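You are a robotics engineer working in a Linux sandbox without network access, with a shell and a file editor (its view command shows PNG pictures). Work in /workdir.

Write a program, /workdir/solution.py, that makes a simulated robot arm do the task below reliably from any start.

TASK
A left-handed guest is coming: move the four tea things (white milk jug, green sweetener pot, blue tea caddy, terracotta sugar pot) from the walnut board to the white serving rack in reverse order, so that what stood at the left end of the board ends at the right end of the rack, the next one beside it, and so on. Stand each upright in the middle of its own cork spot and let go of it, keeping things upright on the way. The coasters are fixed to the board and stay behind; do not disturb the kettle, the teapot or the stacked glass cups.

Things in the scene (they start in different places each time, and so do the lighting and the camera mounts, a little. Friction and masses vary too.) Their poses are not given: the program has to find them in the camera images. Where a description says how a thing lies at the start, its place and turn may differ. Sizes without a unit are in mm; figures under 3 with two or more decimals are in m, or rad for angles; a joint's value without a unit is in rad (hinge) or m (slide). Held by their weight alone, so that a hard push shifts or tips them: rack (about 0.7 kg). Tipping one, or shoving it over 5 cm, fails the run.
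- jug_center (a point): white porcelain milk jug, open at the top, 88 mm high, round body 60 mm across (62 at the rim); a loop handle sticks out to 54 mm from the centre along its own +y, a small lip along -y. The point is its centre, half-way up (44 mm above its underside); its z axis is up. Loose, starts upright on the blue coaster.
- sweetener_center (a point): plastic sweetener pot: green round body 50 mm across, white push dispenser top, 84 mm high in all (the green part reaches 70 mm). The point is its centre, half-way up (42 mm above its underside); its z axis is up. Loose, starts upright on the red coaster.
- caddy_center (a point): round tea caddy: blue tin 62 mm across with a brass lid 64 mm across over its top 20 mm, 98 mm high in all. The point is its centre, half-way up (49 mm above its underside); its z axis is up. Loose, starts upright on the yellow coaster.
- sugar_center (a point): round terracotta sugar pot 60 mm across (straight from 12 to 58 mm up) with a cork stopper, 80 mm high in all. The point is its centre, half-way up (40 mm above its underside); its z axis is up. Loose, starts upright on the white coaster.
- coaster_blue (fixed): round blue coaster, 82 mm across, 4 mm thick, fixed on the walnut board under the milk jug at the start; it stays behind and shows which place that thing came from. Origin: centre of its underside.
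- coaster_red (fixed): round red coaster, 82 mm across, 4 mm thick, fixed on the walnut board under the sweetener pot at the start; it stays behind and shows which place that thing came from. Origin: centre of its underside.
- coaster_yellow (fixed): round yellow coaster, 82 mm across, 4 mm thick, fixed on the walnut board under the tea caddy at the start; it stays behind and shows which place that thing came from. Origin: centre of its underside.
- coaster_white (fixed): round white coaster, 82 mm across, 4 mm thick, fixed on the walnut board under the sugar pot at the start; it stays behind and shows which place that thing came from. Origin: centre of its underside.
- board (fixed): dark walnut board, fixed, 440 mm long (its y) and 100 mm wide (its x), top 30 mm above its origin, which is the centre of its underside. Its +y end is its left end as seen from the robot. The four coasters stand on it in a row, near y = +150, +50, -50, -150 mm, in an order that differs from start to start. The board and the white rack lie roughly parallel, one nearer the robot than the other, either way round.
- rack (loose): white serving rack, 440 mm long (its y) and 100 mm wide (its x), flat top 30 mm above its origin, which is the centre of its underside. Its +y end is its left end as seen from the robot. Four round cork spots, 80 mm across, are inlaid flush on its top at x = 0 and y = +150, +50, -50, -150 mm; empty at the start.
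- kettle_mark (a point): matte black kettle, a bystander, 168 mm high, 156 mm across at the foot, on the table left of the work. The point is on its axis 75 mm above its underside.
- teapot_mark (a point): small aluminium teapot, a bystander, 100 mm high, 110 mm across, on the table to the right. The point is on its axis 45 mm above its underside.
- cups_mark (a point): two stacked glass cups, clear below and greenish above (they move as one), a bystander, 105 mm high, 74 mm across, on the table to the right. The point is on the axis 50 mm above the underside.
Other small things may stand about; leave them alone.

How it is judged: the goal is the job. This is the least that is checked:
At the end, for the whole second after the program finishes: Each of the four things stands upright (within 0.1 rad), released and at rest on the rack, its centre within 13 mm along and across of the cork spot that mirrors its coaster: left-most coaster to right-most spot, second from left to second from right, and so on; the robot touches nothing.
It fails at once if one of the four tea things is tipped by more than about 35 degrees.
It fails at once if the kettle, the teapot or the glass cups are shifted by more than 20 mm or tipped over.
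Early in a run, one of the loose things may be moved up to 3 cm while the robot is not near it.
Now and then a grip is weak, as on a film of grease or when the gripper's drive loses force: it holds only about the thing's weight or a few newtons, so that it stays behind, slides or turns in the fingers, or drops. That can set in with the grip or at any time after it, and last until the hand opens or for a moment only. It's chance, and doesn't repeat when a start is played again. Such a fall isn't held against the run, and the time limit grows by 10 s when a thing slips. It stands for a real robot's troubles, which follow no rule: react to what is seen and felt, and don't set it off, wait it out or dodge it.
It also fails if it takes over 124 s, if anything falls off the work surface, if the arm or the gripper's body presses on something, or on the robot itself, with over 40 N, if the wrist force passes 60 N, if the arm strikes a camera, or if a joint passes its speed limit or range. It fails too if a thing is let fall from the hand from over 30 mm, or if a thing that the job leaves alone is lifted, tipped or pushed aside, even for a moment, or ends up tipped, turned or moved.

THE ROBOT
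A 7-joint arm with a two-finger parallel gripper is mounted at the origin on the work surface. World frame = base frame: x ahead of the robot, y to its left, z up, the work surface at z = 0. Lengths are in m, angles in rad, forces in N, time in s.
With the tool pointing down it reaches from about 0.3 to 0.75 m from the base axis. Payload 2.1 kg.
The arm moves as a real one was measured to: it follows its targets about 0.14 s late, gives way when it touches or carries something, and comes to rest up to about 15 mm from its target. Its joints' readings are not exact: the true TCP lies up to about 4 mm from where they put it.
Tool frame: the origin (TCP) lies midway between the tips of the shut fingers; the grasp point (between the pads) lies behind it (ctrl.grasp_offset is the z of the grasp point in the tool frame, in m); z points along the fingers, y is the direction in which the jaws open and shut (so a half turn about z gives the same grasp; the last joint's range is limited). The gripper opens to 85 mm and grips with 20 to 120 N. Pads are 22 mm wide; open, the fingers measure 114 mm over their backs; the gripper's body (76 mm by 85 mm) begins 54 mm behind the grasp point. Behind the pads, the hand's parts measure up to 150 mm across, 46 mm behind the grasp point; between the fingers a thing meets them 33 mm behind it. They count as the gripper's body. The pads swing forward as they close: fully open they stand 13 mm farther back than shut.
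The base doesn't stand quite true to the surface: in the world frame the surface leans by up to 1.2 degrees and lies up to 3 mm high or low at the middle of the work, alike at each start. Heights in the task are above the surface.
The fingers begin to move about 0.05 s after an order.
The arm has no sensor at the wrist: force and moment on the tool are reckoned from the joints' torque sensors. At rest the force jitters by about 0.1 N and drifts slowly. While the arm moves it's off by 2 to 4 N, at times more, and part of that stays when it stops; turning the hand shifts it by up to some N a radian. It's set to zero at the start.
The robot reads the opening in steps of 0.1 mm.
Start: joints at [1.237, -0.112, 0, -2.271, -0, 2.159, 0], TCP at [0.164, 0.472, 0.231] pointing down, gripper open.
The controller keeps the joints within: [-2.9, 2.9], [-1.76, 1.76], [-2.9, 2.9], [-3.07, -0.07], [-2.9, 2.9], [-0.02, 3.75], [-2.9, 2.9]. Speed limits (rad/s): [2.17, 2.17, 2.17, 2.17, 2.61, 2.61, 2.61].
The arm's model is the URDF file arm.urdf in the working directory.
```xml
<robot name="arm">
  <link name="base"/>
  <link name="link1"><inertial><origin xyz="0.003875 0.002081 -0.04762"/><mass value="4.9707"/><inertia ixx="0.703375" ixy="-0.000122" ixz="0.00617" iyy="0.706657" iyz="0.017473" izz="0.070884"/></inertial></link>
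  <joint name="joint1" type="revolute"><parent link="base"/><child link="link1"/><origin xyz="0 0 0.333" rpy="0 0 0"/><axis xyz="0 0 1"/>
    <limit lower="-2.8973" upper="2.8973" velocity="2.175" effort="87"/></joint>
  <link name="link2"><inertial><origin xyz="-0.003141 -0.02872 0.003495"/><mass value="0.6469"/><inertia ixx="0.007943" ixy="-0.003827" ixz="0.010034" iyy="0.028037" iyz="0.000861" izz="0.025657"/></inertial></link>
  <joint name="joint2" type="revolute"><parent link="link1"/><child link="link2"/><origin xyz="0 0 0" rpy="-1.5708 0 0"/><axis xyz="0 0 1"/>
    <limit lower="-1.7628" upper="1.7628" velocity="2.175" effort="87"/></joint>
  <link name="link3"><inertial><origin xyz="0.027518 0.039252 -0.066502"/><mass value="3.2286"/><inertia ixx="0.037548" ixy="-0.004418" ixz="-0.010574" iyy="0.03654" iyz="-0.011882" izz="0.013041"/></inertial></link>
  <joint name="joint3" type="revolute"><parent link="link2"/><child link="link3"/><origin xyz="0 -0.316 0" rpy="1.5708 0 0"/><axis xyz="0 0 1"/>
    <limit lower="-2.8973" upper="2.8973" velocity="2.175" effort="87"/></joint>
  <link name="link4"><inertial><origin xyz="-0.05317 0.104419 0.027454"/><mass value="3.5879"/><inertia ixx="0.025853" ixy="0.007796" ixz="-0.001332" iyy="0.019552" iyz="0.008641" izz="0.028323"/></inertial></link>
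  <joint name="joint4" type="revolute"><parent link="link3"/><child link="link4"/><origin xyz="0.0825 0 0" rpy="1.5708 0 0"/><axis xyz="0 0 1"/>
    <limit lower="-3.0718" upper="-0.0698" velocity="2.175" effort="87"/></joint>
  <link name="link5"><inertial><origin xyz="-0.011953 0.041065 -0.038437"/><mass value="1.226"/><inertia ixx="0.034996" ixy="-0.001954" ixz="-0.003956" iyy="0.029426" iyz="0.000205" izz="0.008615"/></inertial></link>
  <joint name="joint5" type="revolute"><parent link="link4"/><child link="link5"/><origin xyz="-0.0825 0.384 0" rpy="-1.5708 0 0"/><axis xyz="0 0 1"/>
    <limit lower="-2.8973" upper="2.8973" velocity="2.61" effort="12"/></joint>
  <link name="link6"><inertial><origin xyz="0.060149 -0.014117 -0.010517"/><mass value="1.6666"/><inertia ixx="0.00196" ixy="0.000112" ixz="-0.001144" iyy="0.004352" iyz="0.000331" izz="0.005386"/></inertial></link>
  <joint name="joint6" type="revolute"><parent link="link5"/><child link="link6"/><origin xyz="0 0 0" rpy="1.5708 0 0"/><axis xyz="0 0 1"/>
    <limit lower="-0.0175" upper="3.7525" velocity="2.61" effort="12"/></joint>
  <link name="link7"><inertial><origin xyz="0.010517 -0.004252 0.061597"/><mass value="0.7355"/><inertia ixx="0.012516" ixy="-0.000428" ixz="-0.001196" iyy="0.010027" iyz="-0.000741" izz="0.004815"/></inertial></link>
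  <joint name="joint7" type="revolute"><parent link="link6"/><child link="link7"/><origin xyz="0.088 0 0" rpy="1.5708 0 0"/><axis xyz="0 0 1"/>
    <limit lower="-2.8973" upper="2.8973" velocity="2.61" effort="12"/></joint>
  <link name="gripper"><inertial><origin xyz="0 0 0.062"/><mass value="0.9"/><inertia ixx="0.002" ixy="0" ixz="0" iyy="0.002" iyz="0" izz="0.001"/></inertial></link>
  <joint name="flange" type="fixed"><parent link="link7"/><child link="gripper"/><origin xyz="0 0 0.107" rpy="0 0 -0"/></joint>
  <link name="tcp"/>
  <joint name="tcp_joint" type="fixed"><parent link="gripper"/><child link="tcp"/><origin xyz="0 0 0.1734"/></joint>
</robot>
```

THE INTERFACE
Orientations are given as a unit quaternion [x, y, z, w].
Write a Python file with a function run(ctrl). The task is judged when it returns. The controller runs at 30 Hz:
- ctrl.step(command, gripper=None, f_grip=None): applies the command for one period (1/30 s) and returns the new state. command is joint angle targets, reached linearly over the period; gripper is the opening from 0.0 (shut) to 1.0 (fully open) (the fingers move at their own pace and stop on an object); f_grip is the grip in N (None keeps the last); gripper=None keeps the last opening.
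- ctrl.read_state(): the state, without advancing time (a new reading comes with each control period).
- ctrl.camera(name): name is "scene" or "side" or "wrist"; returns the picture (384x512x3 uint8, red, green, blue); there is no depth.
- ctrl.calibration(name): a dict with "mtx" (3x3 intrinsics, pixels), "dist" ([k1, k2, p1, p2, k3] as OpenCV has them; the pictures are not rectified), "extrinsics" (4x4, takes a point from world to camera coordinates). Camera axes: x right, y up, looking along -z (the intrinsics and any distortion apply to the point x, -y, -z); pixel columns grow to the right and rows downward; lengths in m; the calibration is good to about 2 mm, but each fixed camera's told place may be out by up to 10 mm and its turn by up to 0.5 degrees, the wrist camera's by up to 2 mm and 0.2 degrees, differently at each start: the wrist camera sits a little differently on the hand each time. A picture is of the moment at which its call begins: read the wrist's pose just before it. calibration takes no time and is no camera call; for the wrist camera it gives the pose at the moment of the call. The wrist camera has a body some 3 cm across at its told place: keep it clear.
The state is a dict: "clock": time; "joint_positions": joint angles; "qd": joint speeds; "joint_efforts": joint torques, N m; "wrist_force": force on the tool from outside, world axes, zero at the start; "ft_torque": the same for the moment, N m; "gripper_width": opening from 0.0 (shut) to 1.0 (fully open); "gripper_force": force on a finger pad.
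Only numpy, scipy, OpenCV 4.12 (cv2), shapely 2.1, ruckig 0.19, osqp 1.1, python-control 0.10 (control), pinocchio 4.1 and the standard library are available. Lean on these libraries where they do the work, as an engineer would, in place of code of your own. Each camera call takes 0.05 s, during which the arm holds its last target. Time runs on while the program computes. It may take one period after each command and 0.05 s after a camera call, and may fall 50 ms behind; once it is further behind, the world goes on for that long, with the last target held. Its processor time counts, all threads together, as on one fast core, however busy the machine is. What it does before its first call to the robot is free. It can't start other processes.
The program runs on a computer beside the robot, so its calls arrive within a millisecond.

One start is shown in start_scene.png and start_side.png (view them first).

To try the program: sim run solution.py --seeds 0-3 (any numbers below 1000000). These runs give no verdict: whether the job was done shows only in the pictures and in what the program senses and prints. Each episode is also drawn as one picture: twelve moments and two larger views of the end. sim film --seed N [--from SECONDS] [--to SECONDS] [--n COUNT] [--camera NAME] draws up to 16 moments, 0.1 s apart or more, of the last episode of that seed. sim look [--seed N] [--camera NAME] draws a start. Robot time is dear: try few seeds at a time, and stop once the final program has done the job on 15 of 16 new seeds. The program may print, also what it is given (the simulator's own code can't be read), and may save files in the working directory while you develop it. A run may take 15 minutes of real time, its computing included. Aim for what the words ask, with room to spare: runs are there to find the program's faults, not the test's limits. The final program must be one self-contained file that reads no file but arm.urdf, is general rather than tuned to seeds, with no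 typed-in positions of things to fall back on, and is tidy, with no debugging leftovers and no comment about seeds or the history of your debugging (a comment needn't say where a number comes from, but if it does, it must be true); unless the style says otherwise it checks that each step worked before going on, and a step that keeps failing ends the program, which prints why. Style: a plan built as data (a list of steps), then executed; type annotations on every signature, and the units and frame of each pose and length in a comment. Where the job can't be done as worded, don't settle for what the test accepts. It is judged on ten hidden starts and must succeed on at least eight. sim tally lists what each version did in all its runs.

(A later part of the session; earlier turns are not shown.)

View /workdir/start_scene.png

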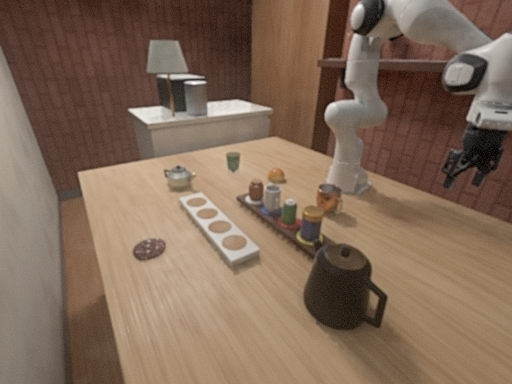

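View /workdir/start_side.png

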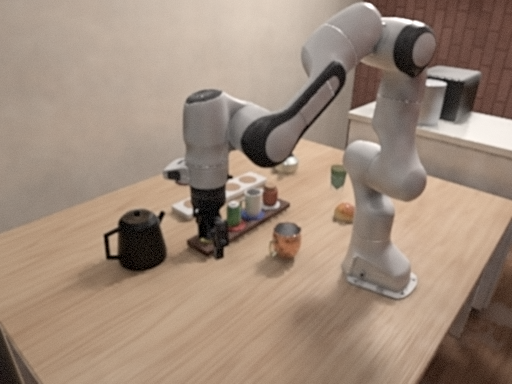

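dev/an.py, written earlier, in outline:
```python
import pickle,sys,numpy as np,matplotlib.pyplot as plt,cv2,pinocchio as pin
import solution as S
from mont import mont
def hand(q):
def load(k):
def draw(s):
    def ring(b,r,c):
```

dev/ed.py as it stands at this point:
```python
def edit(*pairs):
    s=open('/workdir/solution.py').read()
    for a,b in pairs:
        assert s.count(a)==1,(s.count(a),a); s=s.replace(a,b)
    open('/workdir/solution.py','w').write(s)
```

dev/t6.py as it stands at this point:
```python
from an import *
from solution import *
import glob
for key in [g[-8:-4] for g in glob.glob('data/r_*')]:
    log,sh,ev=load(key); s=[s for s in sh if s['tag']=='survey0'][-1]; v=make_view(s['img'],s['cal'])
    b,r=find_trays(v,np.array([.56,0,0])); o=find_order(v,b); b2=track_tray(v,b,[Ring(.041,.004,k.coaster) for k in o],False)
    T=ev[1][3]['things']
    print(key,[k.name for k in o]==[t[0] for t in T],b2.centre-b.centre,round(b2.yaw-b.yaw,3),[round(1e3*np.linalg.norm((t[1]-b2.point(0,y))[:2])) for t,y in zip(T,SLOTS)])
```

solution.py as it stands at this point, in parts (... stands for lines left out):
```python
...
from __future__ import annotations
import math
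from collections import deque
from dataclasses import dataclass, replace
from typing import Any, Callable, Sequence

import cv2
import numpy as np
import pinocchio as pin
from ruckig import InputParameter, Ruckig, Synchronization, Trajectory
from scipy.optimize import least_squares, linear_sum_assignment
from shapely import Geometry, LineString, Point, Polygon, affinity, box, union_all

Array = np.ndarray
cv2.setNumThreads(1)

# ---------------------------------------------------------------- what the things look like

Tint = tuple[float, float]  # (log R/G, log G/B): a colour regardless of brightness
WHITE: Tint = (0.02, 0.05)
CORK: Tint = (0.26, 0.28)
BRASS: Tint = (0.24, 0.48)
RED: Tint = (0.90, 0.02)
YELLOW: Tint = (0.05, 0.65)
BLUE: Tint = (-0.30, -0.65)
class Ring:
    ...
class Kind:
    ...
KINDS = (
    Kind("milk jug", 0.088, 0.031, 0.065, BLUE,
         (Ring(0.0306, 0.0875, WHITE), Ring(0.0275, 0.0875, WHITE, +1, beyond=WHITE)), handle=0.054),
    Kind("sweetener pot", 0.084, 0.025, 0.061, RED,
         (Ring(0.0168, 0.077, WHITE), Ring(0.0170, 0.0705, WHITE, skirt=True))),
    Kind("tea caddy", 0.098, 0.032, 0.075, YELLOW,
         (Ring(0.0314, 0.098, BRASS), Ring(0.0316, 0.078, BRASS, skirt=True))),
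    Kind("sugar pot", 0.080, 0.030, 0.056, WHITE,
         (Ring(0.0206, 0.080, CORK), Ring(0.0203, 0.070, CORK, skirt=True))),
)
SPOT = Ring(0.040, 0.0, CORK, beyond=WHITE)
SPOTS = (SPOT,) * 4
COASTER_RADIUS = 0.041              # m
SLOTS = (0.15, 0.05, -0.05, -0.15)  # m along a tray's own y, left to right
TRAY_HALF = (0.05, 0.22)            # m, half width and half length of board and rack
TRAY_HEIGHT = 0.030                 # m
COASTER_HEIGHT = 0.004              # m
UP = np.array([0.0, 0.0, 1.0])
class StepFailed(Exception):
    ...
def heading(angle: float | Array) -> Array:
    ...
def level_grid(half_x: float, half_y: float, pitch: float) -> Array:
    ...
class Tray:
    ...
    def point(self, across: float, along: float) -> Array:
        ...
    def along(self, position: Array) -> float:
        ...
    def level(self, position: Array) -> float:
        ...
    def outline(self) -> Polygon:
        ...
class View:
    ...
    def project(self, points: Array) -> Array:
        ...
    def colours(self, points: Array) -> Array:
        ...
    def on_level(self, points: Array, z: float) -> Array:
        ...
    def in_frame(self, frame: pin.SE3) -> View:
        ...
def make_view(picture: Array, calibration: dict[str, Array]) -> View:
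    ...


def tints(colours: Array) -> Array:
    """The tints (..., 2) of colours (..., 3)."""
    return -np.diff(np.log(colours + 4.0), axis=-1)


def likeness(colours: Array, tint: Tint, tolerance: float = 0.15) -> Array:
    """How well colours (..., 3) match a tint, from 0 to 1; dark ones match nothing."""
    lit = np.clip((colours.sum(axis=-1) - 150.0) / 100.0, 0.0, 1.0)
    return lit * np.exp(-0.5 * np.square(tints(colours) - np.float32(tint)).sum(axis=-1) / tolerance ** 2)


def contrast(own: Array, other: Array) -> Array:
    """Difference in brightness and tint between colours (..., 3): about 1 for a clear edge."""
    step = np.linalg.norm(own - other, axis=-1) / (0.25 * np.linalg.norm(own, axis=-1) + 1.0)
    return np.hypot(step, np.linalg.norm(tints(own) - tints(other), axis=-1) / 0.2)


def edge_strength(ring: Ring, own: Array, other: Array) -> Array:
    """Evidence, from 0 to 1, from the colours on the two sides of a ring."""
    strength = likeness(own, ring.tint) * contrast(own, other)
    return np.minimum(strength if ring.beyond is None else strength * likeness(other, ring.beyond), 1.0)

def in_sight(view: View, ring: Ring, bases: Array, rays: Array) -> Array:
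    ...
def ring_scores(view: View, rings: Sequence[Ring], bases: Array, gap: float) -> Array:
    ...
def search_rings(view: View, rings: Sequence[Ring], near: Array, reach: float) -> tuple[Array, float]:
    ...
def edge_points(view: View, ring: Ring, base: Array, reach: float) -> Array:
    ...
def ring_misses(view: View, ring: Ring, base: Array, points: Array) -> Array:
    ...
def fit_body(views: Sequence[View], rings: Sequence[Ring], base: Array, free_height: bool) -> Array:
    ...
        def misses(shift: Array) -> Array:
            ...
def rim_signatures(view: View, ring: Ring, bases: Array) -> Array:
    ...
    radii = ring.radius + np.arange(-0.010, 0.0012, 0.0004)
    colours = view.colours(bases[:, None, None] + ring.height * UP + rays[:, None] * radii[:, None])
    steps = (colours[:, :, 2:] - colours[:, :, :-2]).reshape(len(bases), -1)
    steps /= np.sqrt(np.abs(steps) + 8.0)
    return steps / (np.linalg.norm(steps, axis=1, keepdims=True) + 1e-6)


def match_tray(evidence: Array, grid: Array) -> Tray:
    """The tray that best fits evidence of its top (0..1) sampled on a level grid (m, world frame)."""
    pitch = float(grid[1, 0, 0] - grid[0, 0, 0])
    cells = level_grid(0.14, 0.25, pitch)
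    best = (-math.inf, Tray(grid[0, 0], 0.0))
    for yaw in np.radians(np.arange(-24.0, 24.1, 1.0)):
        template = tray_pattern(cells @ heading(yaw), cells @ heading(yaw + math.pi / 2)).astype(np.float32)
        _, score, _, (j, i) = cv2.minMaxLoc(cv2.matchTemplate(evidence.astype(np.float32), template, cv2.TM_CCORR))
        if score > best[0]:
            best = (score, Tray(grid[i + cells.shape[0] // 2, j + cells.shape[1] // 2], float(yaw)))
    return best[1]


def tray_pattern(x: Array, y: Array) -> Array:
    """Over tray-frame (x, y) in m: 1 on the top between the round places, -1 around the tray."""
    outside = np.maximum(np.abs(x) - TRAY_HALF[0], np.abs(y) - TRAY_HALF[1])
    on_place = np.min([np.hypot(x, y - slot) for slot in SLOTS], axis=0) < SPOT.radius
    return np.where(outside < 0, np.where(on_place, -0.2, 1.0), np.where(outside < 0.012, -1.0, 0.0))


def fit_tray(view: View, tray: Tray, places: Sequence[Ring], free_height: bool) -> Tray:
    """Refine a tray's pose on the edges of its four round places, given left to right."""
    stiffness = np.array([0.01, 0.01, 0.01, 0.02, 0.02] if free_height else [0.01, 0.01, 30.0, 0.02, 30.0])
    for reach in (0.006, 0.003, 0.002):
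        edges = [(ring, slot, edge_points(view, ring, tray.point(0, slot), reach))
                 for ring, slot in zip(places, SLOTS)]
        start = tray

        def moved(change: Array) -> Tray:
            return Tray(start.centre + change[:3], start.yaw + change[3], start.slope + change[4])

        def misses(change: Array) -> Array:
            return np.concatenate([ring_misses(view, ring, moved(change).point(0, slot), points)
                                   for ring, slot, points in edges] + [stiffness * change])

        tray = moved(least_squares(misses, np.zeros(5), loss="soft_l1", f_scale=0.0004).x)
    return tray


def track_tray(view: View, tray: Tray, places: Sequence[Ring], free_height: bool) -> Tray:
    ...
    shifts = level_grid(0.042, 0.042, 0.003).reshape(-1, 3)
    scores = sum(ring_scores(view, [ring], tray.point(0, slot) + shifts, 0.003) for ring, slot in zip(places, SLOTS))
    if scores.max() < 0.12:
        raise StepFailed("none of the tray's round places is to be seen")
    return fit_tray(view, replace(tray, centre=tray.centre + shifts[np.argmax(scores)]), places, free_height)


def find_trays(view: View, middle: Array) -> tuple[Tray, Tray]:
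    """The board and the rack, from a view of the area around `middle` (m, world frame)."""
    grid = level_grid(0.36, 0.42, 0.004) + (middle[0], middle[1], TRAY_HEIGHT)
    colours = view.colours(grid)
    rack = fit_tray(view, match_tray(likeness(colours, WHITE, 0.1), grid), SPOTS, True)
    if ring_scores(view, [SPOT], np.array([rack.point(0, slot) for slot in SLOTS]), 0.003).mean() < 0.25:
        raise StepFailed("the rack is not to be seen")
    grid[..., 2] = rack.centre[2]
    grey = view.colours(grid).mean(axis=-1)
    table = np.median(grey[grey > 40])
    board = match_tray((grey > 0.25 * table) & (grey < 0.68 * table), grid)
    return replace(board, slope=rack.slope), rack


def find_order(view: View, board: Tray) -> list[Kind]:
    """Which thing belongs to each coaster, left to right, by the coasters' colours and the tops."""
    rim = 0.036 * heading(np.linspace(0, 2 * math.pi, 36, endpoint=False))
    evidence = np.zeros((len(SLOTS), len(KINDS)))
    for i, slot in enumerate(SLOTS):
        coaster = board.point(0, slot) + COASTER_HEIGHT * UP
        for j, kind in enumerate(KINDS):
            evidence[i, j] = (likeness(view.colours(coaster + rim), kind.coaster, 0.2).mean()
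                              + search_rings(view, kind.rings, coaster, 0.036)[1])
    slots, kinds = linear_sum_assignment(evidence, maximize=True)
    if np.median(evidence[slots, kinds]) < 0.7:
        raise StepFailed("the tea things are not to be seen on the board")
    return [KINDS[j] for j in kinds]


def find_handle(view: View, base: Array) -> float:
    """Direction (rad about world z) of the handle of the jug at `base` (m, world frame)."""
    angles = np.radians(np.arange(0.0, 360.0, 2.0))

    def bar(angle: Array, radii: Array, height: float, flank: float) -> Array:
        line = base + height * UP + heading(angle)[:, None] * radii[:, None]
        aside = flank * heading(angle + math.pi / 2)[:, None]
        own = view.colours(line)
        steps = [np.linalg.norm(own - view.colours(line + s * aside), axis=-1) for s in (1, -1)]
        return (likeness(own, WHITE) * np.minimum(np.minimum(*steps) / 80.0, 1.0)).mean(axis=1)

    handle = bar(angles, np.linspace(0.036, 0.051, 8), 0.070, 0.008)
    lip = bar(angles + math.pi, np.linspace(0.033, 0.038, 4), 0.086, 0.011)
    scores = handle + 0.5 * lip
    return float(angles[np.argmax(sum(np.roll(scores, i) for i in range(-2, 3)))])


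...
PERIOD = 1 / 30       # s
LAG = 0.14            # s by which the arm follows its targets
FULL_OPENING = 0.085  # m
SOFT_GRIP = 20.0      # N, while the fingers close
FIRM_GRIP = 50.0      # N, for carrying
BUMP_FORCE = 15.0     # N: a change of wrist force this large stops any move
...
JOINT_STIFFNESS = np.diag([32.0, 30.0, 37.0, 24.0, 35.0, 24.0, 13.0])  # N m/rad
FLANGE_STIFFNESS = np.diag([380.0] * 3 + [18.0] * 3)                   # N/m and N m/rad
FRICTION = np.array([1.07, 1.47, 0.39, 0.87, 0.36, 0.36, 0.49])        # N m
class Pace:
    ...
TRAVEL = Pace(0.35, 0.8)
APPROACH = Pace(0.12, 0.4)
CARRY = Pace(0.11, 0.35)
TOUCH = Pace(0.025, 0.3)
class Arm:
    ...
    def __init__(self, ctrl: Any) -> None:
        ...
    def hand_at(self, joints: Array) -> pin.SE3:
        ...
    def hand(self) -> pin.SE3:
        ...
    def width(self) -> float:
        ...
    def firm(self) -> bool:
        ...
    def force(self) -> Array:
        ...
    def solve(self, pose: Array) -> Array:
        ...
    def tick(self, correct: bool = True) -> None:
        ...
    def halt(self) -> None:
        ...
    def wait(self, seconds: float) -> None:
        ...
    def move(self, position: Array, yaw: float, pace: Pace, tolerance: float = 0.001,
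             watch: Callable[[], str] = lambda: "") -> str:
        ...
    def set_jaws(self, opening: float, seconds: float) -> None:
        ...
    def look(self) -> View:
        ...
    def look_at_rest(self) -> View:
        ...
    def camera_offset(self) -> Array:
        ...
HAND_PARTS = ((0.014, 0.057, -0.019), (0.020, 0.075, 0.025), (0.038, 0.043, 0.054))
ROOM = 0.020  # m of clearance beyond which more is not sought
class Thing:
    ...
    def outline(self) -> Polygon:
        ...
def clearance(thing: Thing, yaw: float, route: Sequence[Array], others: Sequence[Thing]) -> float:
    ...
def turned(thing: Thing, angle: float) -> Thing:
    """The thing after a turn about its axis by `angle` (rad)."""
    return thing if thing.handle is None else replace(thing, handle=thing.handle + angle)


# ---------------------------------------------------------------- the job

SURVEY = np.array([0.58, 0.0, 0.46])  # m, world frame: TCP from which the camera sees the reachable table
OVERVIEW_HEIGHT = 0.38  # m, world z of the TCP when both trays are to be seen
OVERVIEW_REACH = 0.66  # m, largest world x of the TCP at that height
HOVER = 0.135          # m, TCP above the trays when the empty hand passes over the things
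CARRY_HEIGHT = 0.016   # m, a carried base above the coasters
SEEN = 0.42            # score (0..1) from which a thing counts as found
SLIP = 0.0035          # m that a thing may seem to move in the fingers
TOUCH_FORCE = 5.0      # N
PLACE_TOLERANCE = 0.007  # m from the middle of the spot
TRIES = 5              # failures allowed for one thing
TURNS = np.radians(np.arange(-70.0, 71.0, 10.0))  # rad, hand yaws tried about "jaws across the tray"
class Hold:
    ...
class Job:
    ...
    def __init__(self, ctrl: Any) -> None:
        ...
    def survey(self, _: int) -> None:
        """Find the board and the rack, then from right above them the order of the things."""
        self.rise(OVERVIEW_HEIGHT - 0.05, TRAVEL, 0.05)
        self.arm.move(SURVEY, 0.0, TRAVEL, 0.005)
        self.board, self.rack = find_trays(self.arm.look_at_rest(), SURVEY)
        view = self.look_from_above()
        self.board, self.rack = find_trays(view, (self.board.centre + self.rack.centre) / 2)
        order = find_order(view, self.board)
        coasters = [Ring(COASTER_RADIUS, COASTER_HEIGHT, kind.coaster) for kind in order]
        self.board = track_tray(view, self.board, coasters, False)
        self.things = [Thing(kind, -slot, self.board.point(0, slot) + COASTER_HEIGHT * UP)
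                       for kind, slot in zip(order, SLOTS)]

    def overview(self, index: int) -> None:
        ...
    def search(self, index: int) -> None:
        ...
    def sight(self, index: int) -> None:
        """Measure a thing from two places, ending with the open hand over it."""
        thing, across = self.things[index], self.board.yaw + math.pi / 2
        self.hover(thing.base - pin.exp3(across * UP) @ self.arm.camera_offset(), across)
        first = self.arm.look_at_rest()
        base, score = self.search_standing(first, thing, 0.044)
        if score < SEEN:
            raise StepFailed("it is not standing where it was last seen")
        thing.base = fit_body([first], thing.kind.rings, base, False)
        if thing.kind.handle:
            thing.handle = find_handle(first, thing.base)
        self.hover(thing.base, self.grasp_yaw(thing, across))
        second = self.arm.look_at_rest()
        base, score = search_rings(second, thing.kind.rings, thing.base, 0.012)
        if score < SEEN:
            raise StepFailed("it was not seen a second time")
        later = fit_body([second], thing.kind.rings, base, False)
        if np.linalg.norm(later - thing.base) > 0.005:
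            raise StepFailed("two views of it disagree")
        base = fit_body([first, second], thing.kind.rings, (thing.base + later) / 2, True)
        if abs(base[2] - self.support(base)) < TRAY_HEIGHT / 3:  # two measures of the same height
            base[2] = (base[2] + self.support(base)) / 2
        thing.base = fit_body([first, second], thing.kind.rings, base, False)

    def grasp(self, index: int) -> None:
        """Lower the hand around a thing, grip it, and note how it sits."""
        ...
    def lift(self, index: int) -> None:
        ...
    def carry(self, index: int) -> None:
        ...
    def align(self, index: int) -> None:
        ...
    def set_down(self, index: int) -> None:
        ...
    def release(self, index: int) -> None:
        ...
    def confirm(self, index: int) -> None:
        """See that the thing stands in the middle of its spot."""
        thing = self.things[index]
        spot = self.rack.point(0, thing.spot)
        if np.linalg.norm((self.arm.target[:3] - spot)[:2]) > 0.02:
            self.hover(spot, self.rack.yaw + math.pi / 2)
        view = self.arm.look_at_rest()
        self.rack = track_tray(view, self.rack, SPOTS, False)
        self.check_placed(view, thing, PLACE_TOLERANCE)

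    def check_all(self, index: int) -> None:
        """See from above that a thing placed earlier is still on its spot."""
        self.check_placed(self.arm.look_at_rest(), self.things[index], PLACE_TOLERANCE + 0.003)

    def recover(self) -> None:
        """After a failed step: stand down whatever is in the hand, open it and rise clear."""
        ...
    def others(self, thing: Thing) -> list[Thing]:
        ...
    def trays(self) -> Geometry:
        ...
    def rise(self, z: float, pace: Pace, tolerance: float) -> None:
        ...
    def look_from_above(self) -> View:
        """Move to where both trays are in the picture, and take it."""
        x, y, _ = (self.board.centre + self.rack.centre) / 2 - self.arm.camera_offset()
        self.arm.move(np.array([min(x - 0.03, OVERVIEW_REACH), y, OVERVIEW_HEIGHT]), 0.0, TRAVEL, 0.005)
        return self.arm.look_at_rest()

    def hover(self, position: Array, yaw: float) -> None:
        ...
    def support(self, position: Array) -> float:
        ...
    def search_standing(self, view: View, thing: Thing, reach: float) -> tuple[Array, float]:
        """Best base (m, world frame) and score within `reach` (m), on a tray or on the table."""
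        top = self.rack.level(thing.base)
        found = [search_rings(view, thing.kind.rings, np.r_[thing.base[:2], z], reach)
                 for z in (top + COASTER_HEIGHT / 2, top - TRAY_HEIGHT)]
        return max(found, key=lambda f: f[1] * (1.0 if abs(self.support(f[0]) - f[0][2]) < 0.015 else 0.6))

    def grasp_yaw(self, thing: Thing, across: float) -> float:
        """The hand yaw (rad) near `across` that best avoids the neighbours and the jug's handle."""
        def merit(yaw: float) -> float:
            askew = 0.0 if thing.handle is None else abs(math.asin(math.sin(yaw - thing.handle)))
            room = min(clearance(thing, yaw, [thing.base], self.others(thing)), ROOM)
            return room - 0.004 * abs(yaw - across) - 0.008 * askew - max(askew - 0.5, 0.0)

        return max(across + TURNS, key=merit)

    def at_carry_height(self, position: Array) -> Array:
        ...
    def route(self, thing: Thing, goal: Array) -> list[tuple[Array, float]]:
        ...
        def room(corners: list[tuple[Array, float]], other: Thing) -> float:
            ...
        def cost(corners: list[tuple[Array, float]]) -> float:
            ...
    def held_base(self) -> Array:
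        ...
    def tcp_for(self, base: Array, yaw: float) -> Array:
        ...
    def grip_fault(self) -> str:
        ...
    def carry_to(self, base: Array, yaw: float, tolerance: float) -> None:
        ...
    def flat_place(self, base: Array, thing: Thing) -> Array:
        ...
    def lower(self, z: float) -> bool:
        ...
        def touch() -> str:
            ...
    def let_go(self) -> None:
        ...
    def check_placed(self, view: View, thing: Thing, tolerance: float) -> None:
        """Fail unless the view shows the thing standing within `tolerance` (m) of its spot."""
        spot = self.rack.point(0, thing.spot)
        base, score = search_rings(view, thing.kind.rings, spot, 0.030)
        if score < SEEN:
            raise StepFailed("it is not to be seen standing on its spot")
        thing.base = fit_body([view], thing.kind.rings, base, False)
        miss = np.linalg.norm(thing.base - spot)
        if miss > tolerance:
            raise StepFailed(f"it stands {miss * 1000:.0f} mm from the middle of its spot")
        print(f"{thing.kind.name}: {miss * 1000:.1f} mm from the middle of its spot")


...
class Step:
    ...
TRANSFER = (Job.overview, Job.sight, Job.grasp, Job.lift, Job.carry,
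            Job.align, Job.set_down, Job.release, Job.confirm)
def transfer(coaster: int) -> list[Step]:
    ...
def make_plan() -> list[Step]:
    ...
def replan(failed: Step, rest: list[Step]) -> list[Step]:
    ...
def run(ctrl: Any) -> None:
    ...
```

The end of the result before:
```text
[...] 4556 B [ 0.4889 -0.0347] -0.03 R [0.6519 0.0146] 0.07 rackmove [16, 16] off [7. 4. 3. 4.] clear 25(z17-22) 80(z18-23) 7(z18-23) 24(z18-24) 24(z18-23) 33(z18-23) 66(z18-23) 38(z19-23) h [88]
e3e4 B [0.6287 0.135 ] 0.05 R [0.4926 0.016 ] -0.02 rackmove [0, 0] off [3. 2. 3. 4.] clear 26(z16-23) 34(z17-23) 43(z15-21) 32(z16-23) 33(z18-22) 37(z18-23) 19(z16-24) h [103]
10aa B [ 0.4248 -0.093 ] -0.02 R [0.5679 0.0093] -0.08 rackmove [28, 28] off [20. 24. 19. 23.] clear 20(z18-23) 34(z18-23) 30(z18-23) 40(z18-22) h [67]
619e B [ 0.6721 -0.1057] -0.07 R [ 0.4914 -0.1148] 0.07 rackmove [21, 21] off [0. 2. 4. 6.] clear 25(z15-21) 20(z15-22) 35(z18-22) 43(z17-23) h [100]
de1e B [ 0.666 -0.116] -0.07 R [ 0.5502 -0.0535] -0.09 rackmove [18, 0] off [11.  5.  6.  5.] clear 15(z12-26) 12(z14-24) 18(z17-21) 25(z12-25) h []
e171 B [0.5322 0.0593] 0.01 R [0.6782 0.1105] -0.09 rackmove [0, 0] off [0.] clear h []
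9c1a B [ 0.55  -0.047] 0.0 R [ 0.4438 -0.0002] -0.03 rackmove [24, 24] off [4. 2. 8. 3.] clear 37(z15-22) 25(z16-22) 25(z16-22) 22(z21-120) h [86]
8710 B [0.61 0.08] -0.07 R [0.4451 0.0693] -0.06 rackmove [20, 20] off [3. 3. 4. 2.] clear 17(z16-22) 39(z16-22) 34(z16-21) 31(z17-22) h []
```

```bash
cd /workdir; python3 - <<'E'
import sys; sys.path.insert(0,'dev')
from an import *
from solution import *
sh=load('e171')[1]; mont([s['img'] if i<2 else draw(s) for i,s in enumerate(sh[:6])],'pics/b.png',3)
im=sh[3]['img']; v=make_view(im,sh[3]['cal']); 
for p in [(250,110),(250,90),(250,130),(230,110),(270,110),(250,70),(100,100),(450,100)]: print(im[p[1],p[0]],tints(im[p[1],p[0]].astype(float)))
E
```

View /workdir/pics/b.png

```text
[171 137 102] [0.216  0.2853]
[195 160 122] [0.1934 0.2636]
[108  86  63] [0.2187 0.2951]
[192 162 126] [0.1661 0.2445]
[174 140 105] [0.212  0.2785]
[199 161 124] [0.2073 0.2539]
[211 206 200] [0.0235 0.029 ]
[202 167 129] [0.1862 0.2513]
```

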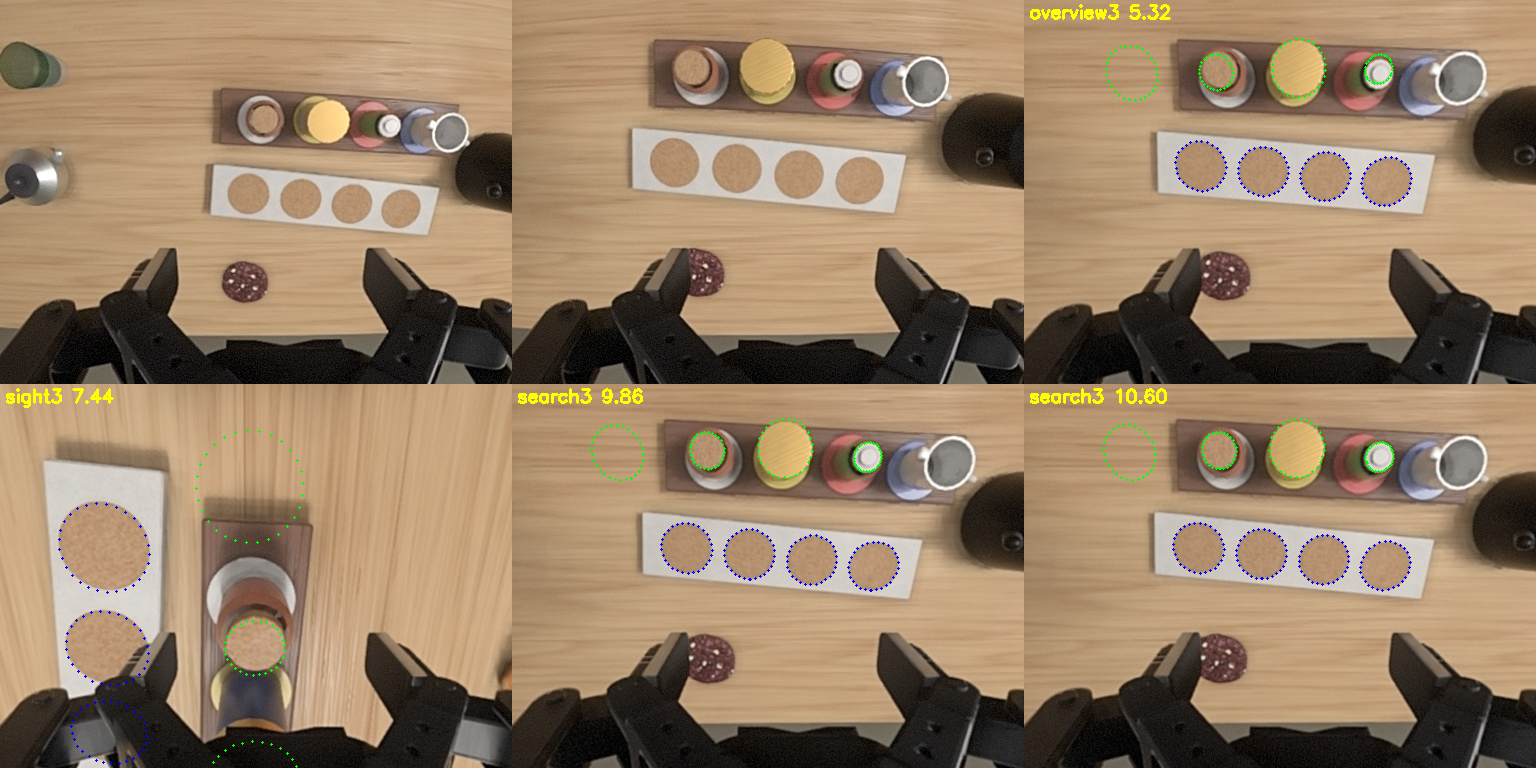

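```bash
cd /workdir/dev; python3 - <<'E'
from ed import edit
s=open('../solution.py').read()
def between(a,b): i=s.index(a); return s[i:s.index(b,i)]
edit(
(between("def match_tray(","def fit_tray("),'''def tray_pattern(x: Array, y: Array, places: float) -> Array:
    """Weights over tray-frame (x, y) in m: `places` on the round places, 1 between, -1 around the tray."""
    outside = np.maximum(np.abs(x) - TRAY_HALF[0], np.abs(y) - TRAY_HALF[1])
    on_place = np.min([np.hypot(x, y - slot) for slot in SLOTS], axis=0) < SPOT.radius
    return np.where(outside < 0, np.where(on_place, places, 1.0), np.where(outside < 0.012, -1.0, 0.0))


def match_tray(evidence: Array, grid: Array, places: float) -> Tray:
    """The tray whose pattern best fits evidence (0..1) sampled on a level grid (m, world frame)."""
    cells = level_grid(0.14, 0.25, float(grid[1, 0, 0] - grid[0, 0, 0]))
    found = []
    for yaw in np.radians(np.arange(-20.0, 20.1, 1.0)):
        template = tray_pattern(cells @ heading(yaw), cells @ heading(yaw + math.pi / 2), places)
        scores = cv2.matchTemplate(evidence.astype(np.float32), template.astype(np.float32), cv2.TM_CCORR)
        _, score, _, (j, i) = cv2.minMaxLoc(scores)
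        found.append((score, Tray(grid[i + cells.shape[0] // 2, j + cells.shape[1] // 2], float(yaw))))
    return max(found, key=lambda f: f[0])[1]


'''),
(between("def find_trays(","def find_handle("),'''def find_trays(view: View, middle: Array) -> tuple[Tray, Tray]:
    """The board (roughly) and the rack, from a view of the area around `middle` (m, world frame)."""
    grid = level_grid(0.38, 0.52, 0.004) + (middle[0], middle[1], TRAY_HEIGHT)
    colours = view.colours(grid)
    rack = fit_tray(view, match_tray(likeness(colours, WHITE, 0.1), grid, -0.2), SPOTS, True)
    if ring_scores(view, [SPOT], np.array([rack.point(0, slot) for slot in SLOTS]), 0.003).mean() < 0.25:
        raise StepFailed("the rack is not to be seen")
    grey = colours.mean(axis=-1)
    table = np.median(colours[grey > 40], axis=0)
    unlike_table = (np.linalg.norm(tints(colours) - tints(table), axis=-1) > 0.1) | (grey < 0.45 * table.mean())
    on_rack = contains_xy(rack.outline().buffer(0.004), grid[..., 0], grid[..., 1])
    board = match_tray(unlike_table & ~on_rack & (grey > 0.15 * table.mean()), grid, 0.6)
    return Tray(np.r_[board.centre[:2], rack.level(board.centre)], board.yaw, rack.slope), rack


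def find_order(view: View, board: Tray) -> tuple[Tray, list[Kind]]:
    """The board, fitted to its coasters, and the thing belonging to each of them, left to right.

    The row is also tried one place to either side of where the rough `board` puts it.
    """
    pitch = SLOTS[0] - SLOTS[1]
    rim = 0.036 * heading(np.linspace(0, 2 * math.pi, 36, endpoint=False))
    evidence = np.zeros((len(SLOTS) + 2, len(KINDS)))
    for i, slot in enumerate((SLOTS[0] + pitch, *SLOTS, SLOTS[-1] - pitch)):
        coaster = board.point(0, slot) + COASTER_HEIGHT * UP
        for j, kind in enumerate(KINDS):
            evidence[i, j] = (likeness(view.colours(coaster + rim), kind.coaster, 0.2).mean()
                              + search_rings(view, kind.rings, coaster, 0.036)[1])
    rows = []
    for first in range(3):
        slots, kinds = linear_sum_assignment(evidence[first:first + len(SLOTS)], maximize=True)
        rows.append((evidence[first + slots, kinds], [KINDS[j] for j in kinds], (1 - first) * pitch))
    scores, order, shift = max(rows, key=lambda row: row[0].sum())
    if scores.min() < 0.6:
        raise StepFailed("not all four tea things are to be seen on the board")
    coasters = [Ring(COASTER_RADIUS, COASTER_HEIGHT, kind.coaster) for kind in order]
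    return track_tray(view, replace(board, centre=board.point(0, shift)), coasters, False), order


'''),
(between("        order = find_order(view","        self.things = [Thing"),"        self.board, order = find_order(view, self.board)\n"),
("affinity, box, union_all","affinity, box, contains_xy, union_all"),
)
E
cat > t6.py <<'E'
from an import *
from solution import *
import solution,glob,time
_l=linear_sum_assignment
def l(e,maximize):
    r=_l(e,maximize=True); E.append(e[r]); return r
solution.linear_sum_assignment=l
for key in sys.argv[1:] or [g[-8:-4] for g in glob.glob('data/r_*')]:
    log,sh,ev=load(key); ss=[s for s in sh if s['tag']=='survey0']; v=make_view(ss[-1]['img'],ss[-1]['cal']); E=[]
    b0,r0=find_trays(make_view(ss[0]['img'],ss[0]['cal']),SURVEY)
    b,r=find_trays(v,(b0.centre+r0.centre)/2); b2,o=find_order(v,b)
    T=ev[1][3]['things']
    print(key,[k.name for k in o]==[t[0] for t in T],(b2.centre-b0.centre)[:2],(b2.centre-b.centre)[:2],round(b2.yaw-b.yaw,3),[round(1e3*np.linalg.norm((t[1]-b2.point(0,y))[:2])) for t,y in zip(T,SLOTS)],E[1].round(2),np.sum(E,1).round(1))
E
cd ..; python3 dev/t6.py; awk 'length>120' solution.py
```

```text
5b13 True [0.002  0.0079] [0.0003 0.0038] -0.006 [7, 0, 3, 4] [1.09 0.92 1.65 1.18] [3.8 4.8 3.8]
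b5c5 True [ 0.0009 -0.0052] [ 0.0041 -0.0021] 0.012 [4, 4, 3, 4] [0.97 1.35 1.36 1.52] [4.4 5.2 4.3]
aca1 True [0.0003 0.0004] [-0.0001 -0.0009] 0.02 [2, 4, 2, 4] [1.43 1.19 1.47 1.36] [4.1 5.5 4.6]
6230 True [ 0.0025 -0.0001] [ 0.0022 -0.0005] 0.019 [3, 1, 3, 30] [0.91 1.57 1.48 1.26] [4.1 5.2 4.4]
07f5 True [ 0.0012 -0.0087] [-0.0001 -0.0135] -0.002 [3, 2, 2, 7] [0.88 1.15 1.3  1.08] [3.5 4.4 3.5]
4556 True [0.002  0.0038] [-0.0009  0.0044] -0.003 [3, 2, 4, 0] [1.38 1.66 0.93 1.32] [4.1 5.3 4. ]
e3e4 True [-0.0025 -0.0017] [-0.0032 -0.0007] 0.007 [2, 1, 1, 4] [1.14 1.5  1.33 1.64] [4.5 5.6 4.5]
10aa True [0.0006 0.0041] [0.0018 0.0071] -0.026 [4, 3, 2, 4] [1.28 1.32 1.4  0.9 ] [4.1 4.9 3.7]
619e True [0.0053 0.007 ] [0.0052 0.0066] -0.014 [4, 4, 3, 6] [1.48 1.18 0.96 1.26] [3.8 4.9 3.9]
de1e True [-0.001  0.   ] [0.0014 0.0041] 0.008 [2, 3, 2, 5] [1.23 0.98 1.57 1.23] [3.9 5.  3.9]
e171 False [-0.005  -0.0047] [-0.0032 -0.    ] 0.064 [99, 102, 95, 100] [0.92 1.13 1.38 1.63] [4.2 5.1 4.2]
9c1a True [-0.0034  0.0094] [-0.0034  0.0163] -0.021 [7, 4, 2, 4] [0.81 1.12 1.07 1.02] [3.1 4.  3.5]
8710 True [0.0012 0.0013] [ 0.0017 -0.0018] 0.034 [2, 4, 4, 5] [1.35 1.37 1.31 0.88] [4.1 4.9 4.3]
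```

```bash
cd /workdir; sim run solution.py --seeds 13; sim run solution.py --seeds 100-103
```

```text
seed 13: ran (69.57 s, 1.5 s of it while the program computed)
  peaks (forces smoothed over 0.04 s; joint_speed as a share of its limit): {'wrist_N': 7.52, 'joint_speed': 0.58}
  printed:
    sugar pot: 1.1 mm from the middle of its spot
    tea caddy: 1.7 mm from the middle of its spot
    sweetener pot: 0.6 mm from the middle of its spot
    milk jug: 1.7 mm from the middle of its spot
    milk jug: 2.2 mm from the middle of its spot
    sweetener pot: 0.2 mm from the middle of its spot
    tea caddy: 1.3 mm from the middle of its spot
    sugar pot: 1.3 mm from the middle of its spot
    All four things stand on the rack in reverse order.
seed 13 drawn, picture: /workdir/pics/film_24_13.png
1 run
seed 100: ran (71.18 s, 1.65 s of it while the program computed)
  peaks (forces smoothed over 0.04 s; joint_speed as a share of its limit): {'wrist_N': 9.9, 'joint_speed': 0.58}
  printed:
    sugar pot: 1.6 mm from the middle of its spot
    sweetener pot: 0.9 mm from the middle of its spot
    milk jug: 1.1 mm from the middle of its spot
    tea caddy: 1.0 mm from the middle of its spot
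    tea caddy: 0.9 mm from the middle of its spot
    milk jug: 1.3 mm from the middle of its spot
    sweetener pot: 0.9 mm from the middle of its spot
    sugar pot: 2.3 mm from the middle of its spot
    All four things stand on the rack in reverse order.
seed 101: ran (73.33 s, 1.53 s of it while the program computed)
  peaks (forces smoothed over 0.04 s; joint_speed as a share of its limit): {'wrist_N': 5.45, 'joint_speed': 0.57}
  printed:
    milk jug: 1.3 mm from the middle of its spot
    tea caddy: 1.0 mm from the middle of its spot
    sweetener pot: 0.4 mm from the middle of its spot
    sugar pot: 1.1 mm from the middle of its spot
    sugar pot: 1.4 mm from the middle of its spot
    sweetener pot: 0.7 mm from the middle of its spot
    tea caddy: 1.6 mm from the middle of its spot
    milk jug: 2.6 mm from the middle of its spot
    All four things stand on the rack in reverse order.
seed 102: ran (89.63 s, 2.27 s of it while the program computed)
  peaks (forces smoothed over 0.04 s; joint_speed as a share of its limit): {'wrist_N': 10.94, 'joint_speed': 0.59}
  printed:
    4.0 s, scene: survey failed: not all four tea things are to be seen on the board
    15.5 s, tea caddy: carry failed: the grip fell to 21 N
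    26.4 s, tea caddy: carry failed: the grip fell to 20 N
    tea caddy: 2.6 mm from the middle of its spot
    sugar pot: 2.0 mm from the middle of its spot
    sweetener pot: 1.3 mm from the middle of its spot
    milk jug: 1.3 mm from the middle of its spot
    milk jug: 2.1 mm from the middle of its spot
    sweetener pot: 1.3 mm from the middle of its spot
    sugar pot: 2.2 mm from the middle of its spot
    tea caddy: 2.7 mm from the middle of its spot
    All four things stand on the rack in reverse order.
seed 103: ran (69.66 s, 1.61 s of it while the program computed)
  peaks (forces smoothed over 0.04 s; joint_speed as a share of its limit): {'wrist_N': 5.6, 'joint_speed': 0.57}
  printed:
    tea caddy: 0.7 mm from the middle of its spot
    sweetener pot: 0.9 mm from the middle of its spot
    sugar pot: 1.6 mm from the middle of its spot
    milk jug: 0.5 mm from the middle of its spot
    milk jug: 0.6 mm from the middle of its spot
    sugar pot: 1.8 mm from the middle of its spot
    sweetener pot: 1.0 mm from the middle of its spot
    tea caddy: 0.6 mm from the middle of its spot
    All four things stand on the rack in reverse order.
seed 100 drawn, picture: /workdir/pics/film_28_100.png
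seed 101 drawn, picture: /workdir/pics/film_28_101.png
seed 102 drawn, picture: /workdir/pics/film_28_102.png
seed 103 drawn, picture: /workdir/pics/film_28_103.png
4 run
```

```bash
cd /workdir; mkdir -p data/old; mv data/r_* data/old/; (cat solution.py dev/tail.py; echo "VERBOSE=0
def make_plan(): return [Step(Job.survey),Step(Job.overview)]") > dev/rec_s.py; sim run dev/rec_s.py --seeds 102 | grep -E "key|fail";  sim run dev/rec_s.py --seeds 200-209 | grep -E "key|fail"; python3 dev/t6.py;  python3 - <<'E'
import sys,glob; sys.path.insert(0,'dev')
from an import *
mont([draw(load(g[-8:-4])[1][-1]) for g in glob.glob('data/r_*')],'pics/b.png',4)
E
```

View /workdir/pics/b.png

```text
    4.0 s, scene: survey failed: not all four tea things are to be seen on the board
    key 7f1f end 8.3083
    key 19a9 end 5.0417
    key e3d4 end 5.075
    key 35e6 end 5.0917
    key 1569 end 5.3333
    key d4ff end 5.1167
    key 2263 end 5.2833
    key b1e1 end 5.05
    key 1879 end 5.175
    key 25fc end 5.0833
    key 3f7f end 5.2
Traceback (most recent call last):
  File "/workdir/dev/t6.py", line 11, in <module>
    b,r=find_trays(v,(b0.centre+r0.centre)/2); b2,o=find_order(v,b)
                                                    ~~~~~~~~~~^^^^^
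  File "/workdir/solution.py", line 345, in find_order
    raise StepFailed("not all four tea things are to be seen on the board")
solution.StepFailed: not all four tea things are to be seen on the board
```

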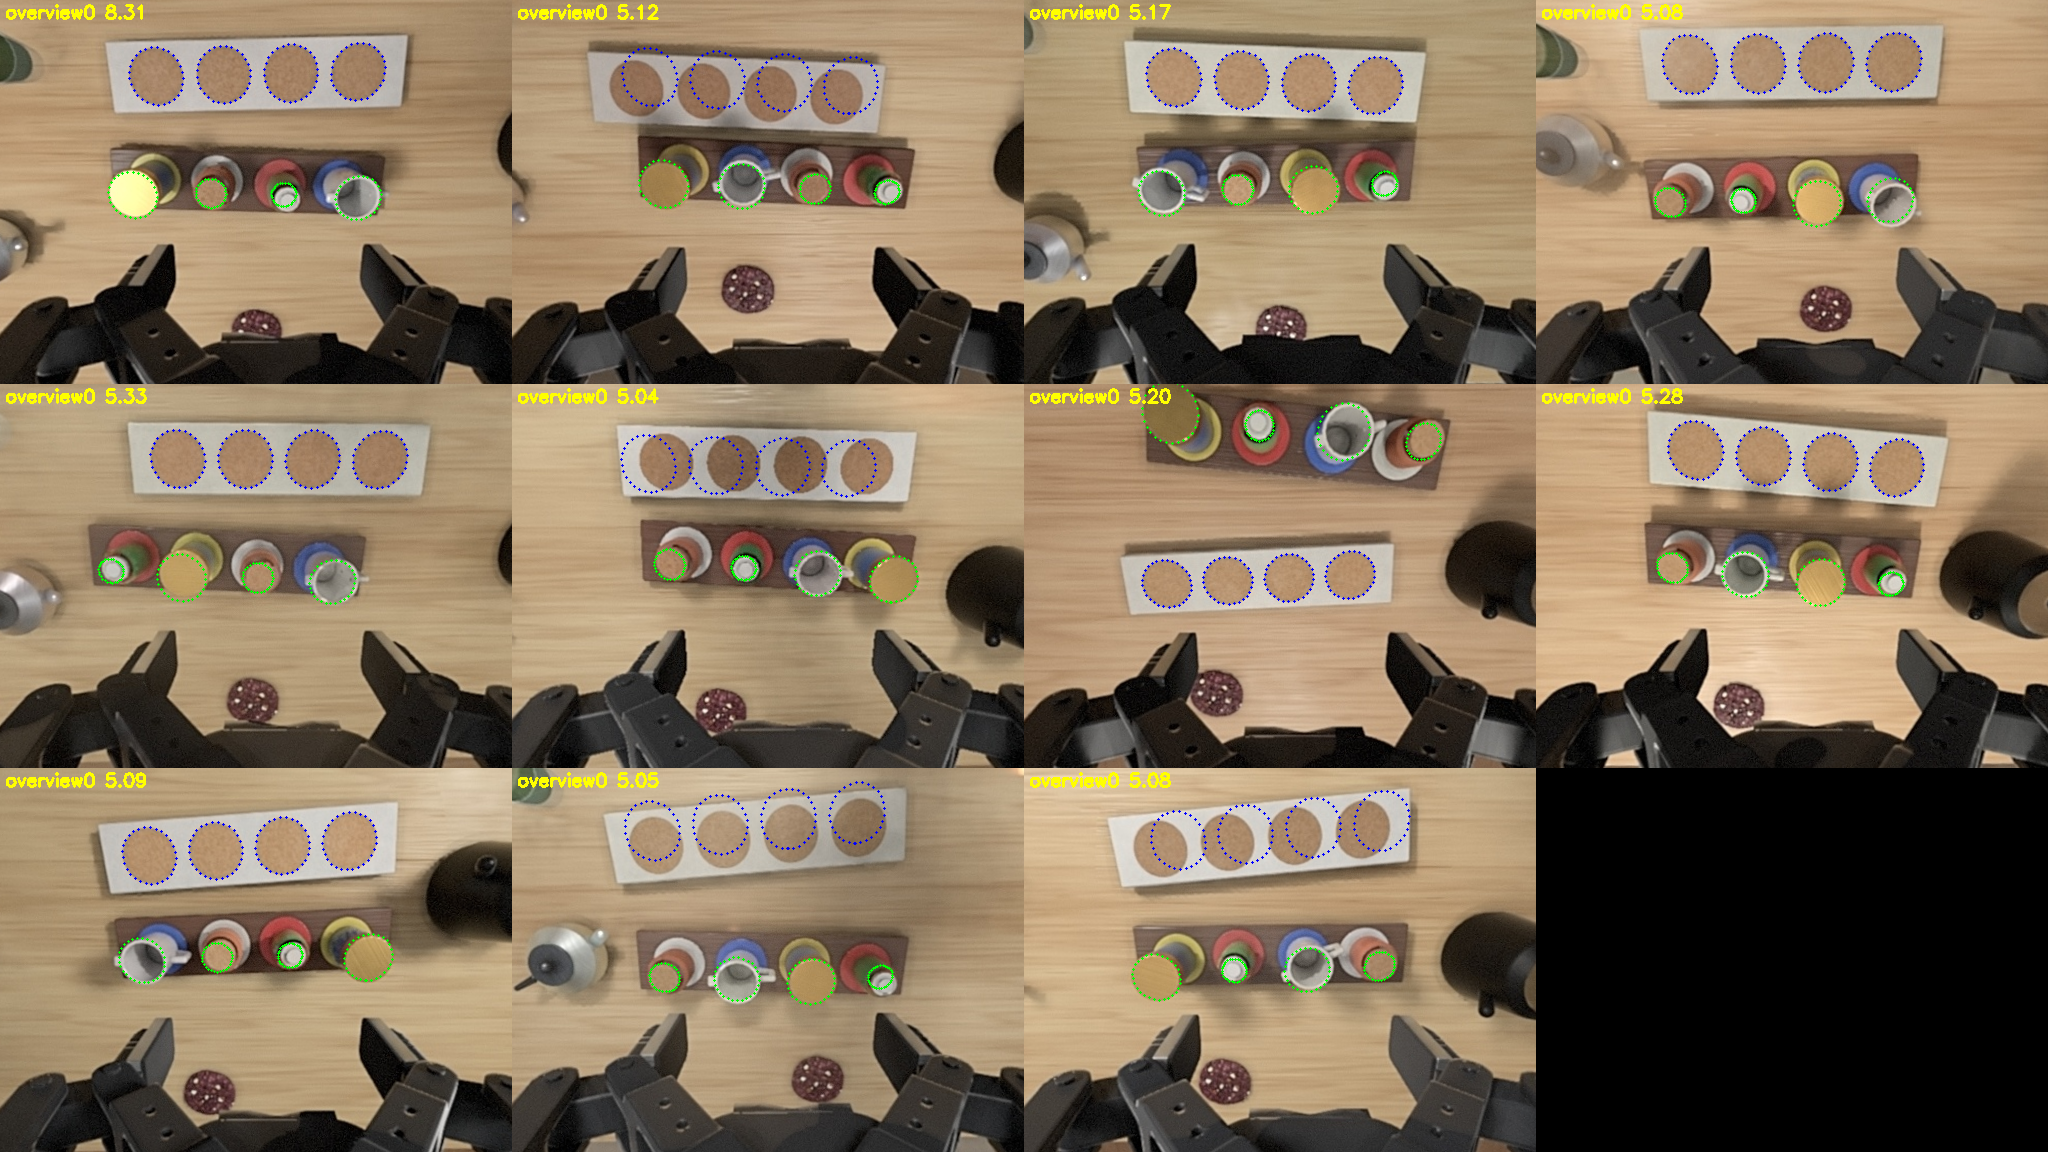

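```bash
cd /workdir; cat > dev/t7.py <<'E'
from an import *
from solution import *
log,sh,ev=load('7f1f'); b=ev[-1][3]['things'][3][1]; k=KINDS[2]
for s in sh:
    v=make_view(s['img'],s['cal']); c=v.colours(b+.098*UP+level_grid(.02,0,.01)[:,0]); print(s['tag'],c[[0,2,4]].round().tolist(),tints(c).mean(0),search_rings(v,k.rings,b,.04))
E
python3 dev/t7.py; cd dev; python3 - <<'E'
from ed import edit
s=open('../solution.py').read()
def between(a,b): i=s.index(a); return s[i:s.index(b,i)]
edit(
(between("def likeness(","def contrast("),'''def likeness(colours: Array, tint: Tint, tolerance: float = 0.15) -> Array:
    """How well colours (..., 3) match a tint, from 0 to 1; dark ones match nothing.

    In glare red and then green are clipped, so there they are allowed to fall short.
    """
    lit = np.clip((colours.sum(axis=-1) - 150.0) / 100.0, 0.0, 1.0)
    miss = tints(colours) - np.float32(tint)
    miss[(colours[..., :2] > 245.0) & (miss < 0.0)] = 0.0
    return lit * np.exp(-0.5 * np.square(miss).sum(axis=-1) / tolerance ** 2)


'''),
('''    if scores.min() < 0.6:
        raise StepFailed("not all four tea things are to be seen on the board")''','''    if np.count_nonzero(scores > 0.6) < len(KINDS) - 1:  # three settle the fourth
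        raise StepFailed("the tea things are not to be seen on the board")'''),
("OVERVIEW_HEIGHT = 0.38 ","OVERVIEW_HEIGHT = 0.41 "),("OVERVIEW_HEIGHT - 0.05","OVERVIEW_HEIGHT - 0.08"),("min(x - 0.03, OVER","min(x - 0.035, OVER"),
(between("        self.hover(thing.base - pin.exp3(across","        thing.base = fit_body([first]"),'''        under_camera = pin.exp3(across * UP) @ self.arm.camera_offset()
        first, base = self.find_close(thing, thing.base - under_camera, across, 0.044)
'''),
(between("        self.hover(thing.base, self.grasp_yaw","        later = fit_body"),'''        yaw = self.grasp_yaw(thing, across)
        second, base = self.find_close(thing, thing.base, yaw, 0.012)
'''),
('''        thing.base = fit_body([first, second], thing.kind.rings, base, False)
''','''        thing.base = fit_body([first, second], thing.kind.rings, base, False)
        if np.linalg.norm((self.arm.target[:3] - thing.base)[:2]) > 0.004:
            self.hover(thing.base, yaw)
'''),
('''    def grasp_yaw(''','''    def find_close(self, thing: Thing, position: Array, yaw: float, reach: float) -> tuple[View, Array]:
        """A view of a thing and its base, found within `reach` of where it is thought to be.

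        The TCP hovers over `position` at `yaw` (rad) and, if glare hides the thing from there,
        to either side of that. Positions and lengths are in m, world frame.
        """
        for aside in (0.0, -0.035, 0.035):
            self.hover(position + aside * heading(self.board.yaw), yaw)
            view = self.arm.look_at_rest()
            base, score = self.search_standing(view, thing, reach)
            if score >= SEEN:
                return view, base
        raise StepFailed("it is not standing where it was last seen")

    def grasp_yaw('''),
(between('''        spot = self.rack.point(0, thing.spot)
        if np.linalg.norm((self.arm.target''',"    def check_all("),'''        yaw = self.rack.yaw + math.pi / 2 if abs(self.arm.target[3]) < 0.1 else self.arm.target[3]
        thing.base = self.rack.point(0, thing.spot)
        view, _ = self.find_close(thing, thing.base, yaw, 0.030)
        self.rack = track_tray(view, self.rack, SPOTS, False)
        self.check_placed(view, thing, PLACE_TOLERANCE)

'''),
)
E
cd ..; python3 dev/t7.py; python3 dev/t6.py
```

```text
survey0 [[249.0, 233.0, 152.0], [253.0, 249.0, 164.0], [253.0, 253.0, 164.0]] [0.0282 0.4107] (array([ 0.5588, -0.1805,  0.0288]), 0.361959799690425)
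survey0 [[254.0, 255.0, 177.0], [255.0, 255.0, 176.0], [255.0, 255.0, 169.0]] [-0.0019  0.3734] (array([ 0.5588, -0.1805,  0.0288]), 0.2593031429106947)
survey0 [[251.0, 229.0, 151.0], [254.0, 247.0, 163.0], [253.0, 250.0, 166.0]] [0.0384 0.4051] (array([ 0.5588, -0.1805,  0.0288]), 0.3727842610885508)
survey0 [[254.0, 255.0, 178.0], [254.0, 255.0, 173.0], [255.0, 250.0, 164.0]] [0.0018 0.3823] (array([ 0.5588, -0.1805,  0.0288]), 0.2612803052021851)
overview0 [[254.0, 255.0, 176.0], [255.0, 255.0, 173.0], [254.0, 254.0, 169.0]] [-0.0014  0.3789] (array([ 0.5588, -0.1805,  0.0288]), 0.2757372799745627)
survey0 [[249.0, 233.0, 152.0], [253.0, 249.0, 164.0], [253.0, 253.0, 164.0]] [0.0282 0.4107] (array([ 0.5588, -0.1805,  0.0288]), 0.7714557243473161)
survey0 [[254.0, 255.0, 177.0], [255.0, 255.0, 176.0], [255.0, 255.0, 169.0]] [-0.0019  0.3734] (array([ 0.5588, -0.1805,  0.0288]), 0.8112862262267869)
survey0 [[251.0, 229.0, 151.0], [254.0, 247.0, 163.0], [253.0, 250.0, 166.0]] [0.0384 0.4051] (array([ 0.5588, -0.1805,  0.0288]), 0.7476264178612597)
survey0 [[254.0, 255.0, 178.0], [254.0, 255.0, 173.0], [255.0, 250.0, 164.0]] [0.0018 0.3823] (array([ 0.5588, -0.1805,  0.0288]), 0.7673402316070224)
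overview0 [[254.0, 255.0, 176.0], [255.0, 255.0, 173.0], [254.0, 254.0, 169.0]] [-0.0014  0.3789] (array([ 0.5588, -0.1805,  0.0288]), 0.8090547728425161)
7f1f False [0.001  0.0032] [0.0022 0.0046] 0.006 [] [1.   1.09 1.5  1.22] [3.7 4.8 3.8]
d4ff True [0.0067 0.0015] [0.006  0.0044] -0.003 [4, 3, 5, 3] [1.17 1.53 1.03 1.14] [3.9 4.9 3.7]
1879 True [0.0037 0.0036] [0.0039 0.0016] -0.0 [7, 4, 2, 5] [1.15 1.24 1.6  1.1 ] [4.  5.1 4. ]
e3d4 True [-0.0069 -0.0019] [-0.0035 -0.0007] 0.006 [11, 1, 6, 5] [0.99 1.39 1.35 1.55] [4.2 5.3 4.3]
1569 True [ 0.0013 -0.0105] [ 0.0013 -0.0096] 0.009 [4, 4, 7, 6] [0.93 1.22 1.21 1.07] [3.4 4.4 3.9]
19a9 True [-0.0003 -0.0025] [ 0.002  -0.0027] -0.004 [1, 3, 3, 3] [1.14 0.94 1.4  1.56] [4.1 5.  4. ]
3f7f True [ 0.0031 -0.003 ] [0.0044 0.0032] 0.019 [5, 7, 3, 2] [1.63 0.97 1.68 1.23] [4.5 5.5 4.4]
2263 True [ 0.0039 -0.0024] [0.0043 0.0053] -0.027 [5, 1, 2, 1] [1.18 1.17 0.99 1.55] [3.8 4.9 3.7]
35e6 True [ 0.0002 -0.0005] [ 0.0012 -0.001 ] -0.004 [3, 4, 7, 2] [1.32 1.5  1.62 0.92] [4.5 5.4 4.2]
b1e1 True [-0.0066  0.0034] [-0.0057  0.0032] 0.03 [12, 2, 5, 2] [1.17 1.04 1.01 1.57] [3.8 4.8 4. ]
25fc True [-0.0031 -0.0056] [0.0003 0.0067] 0.018 [3, 6, 2, 2] [1.41 0.88 1.15 1.08] [3.6 4.5 3.6]
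```

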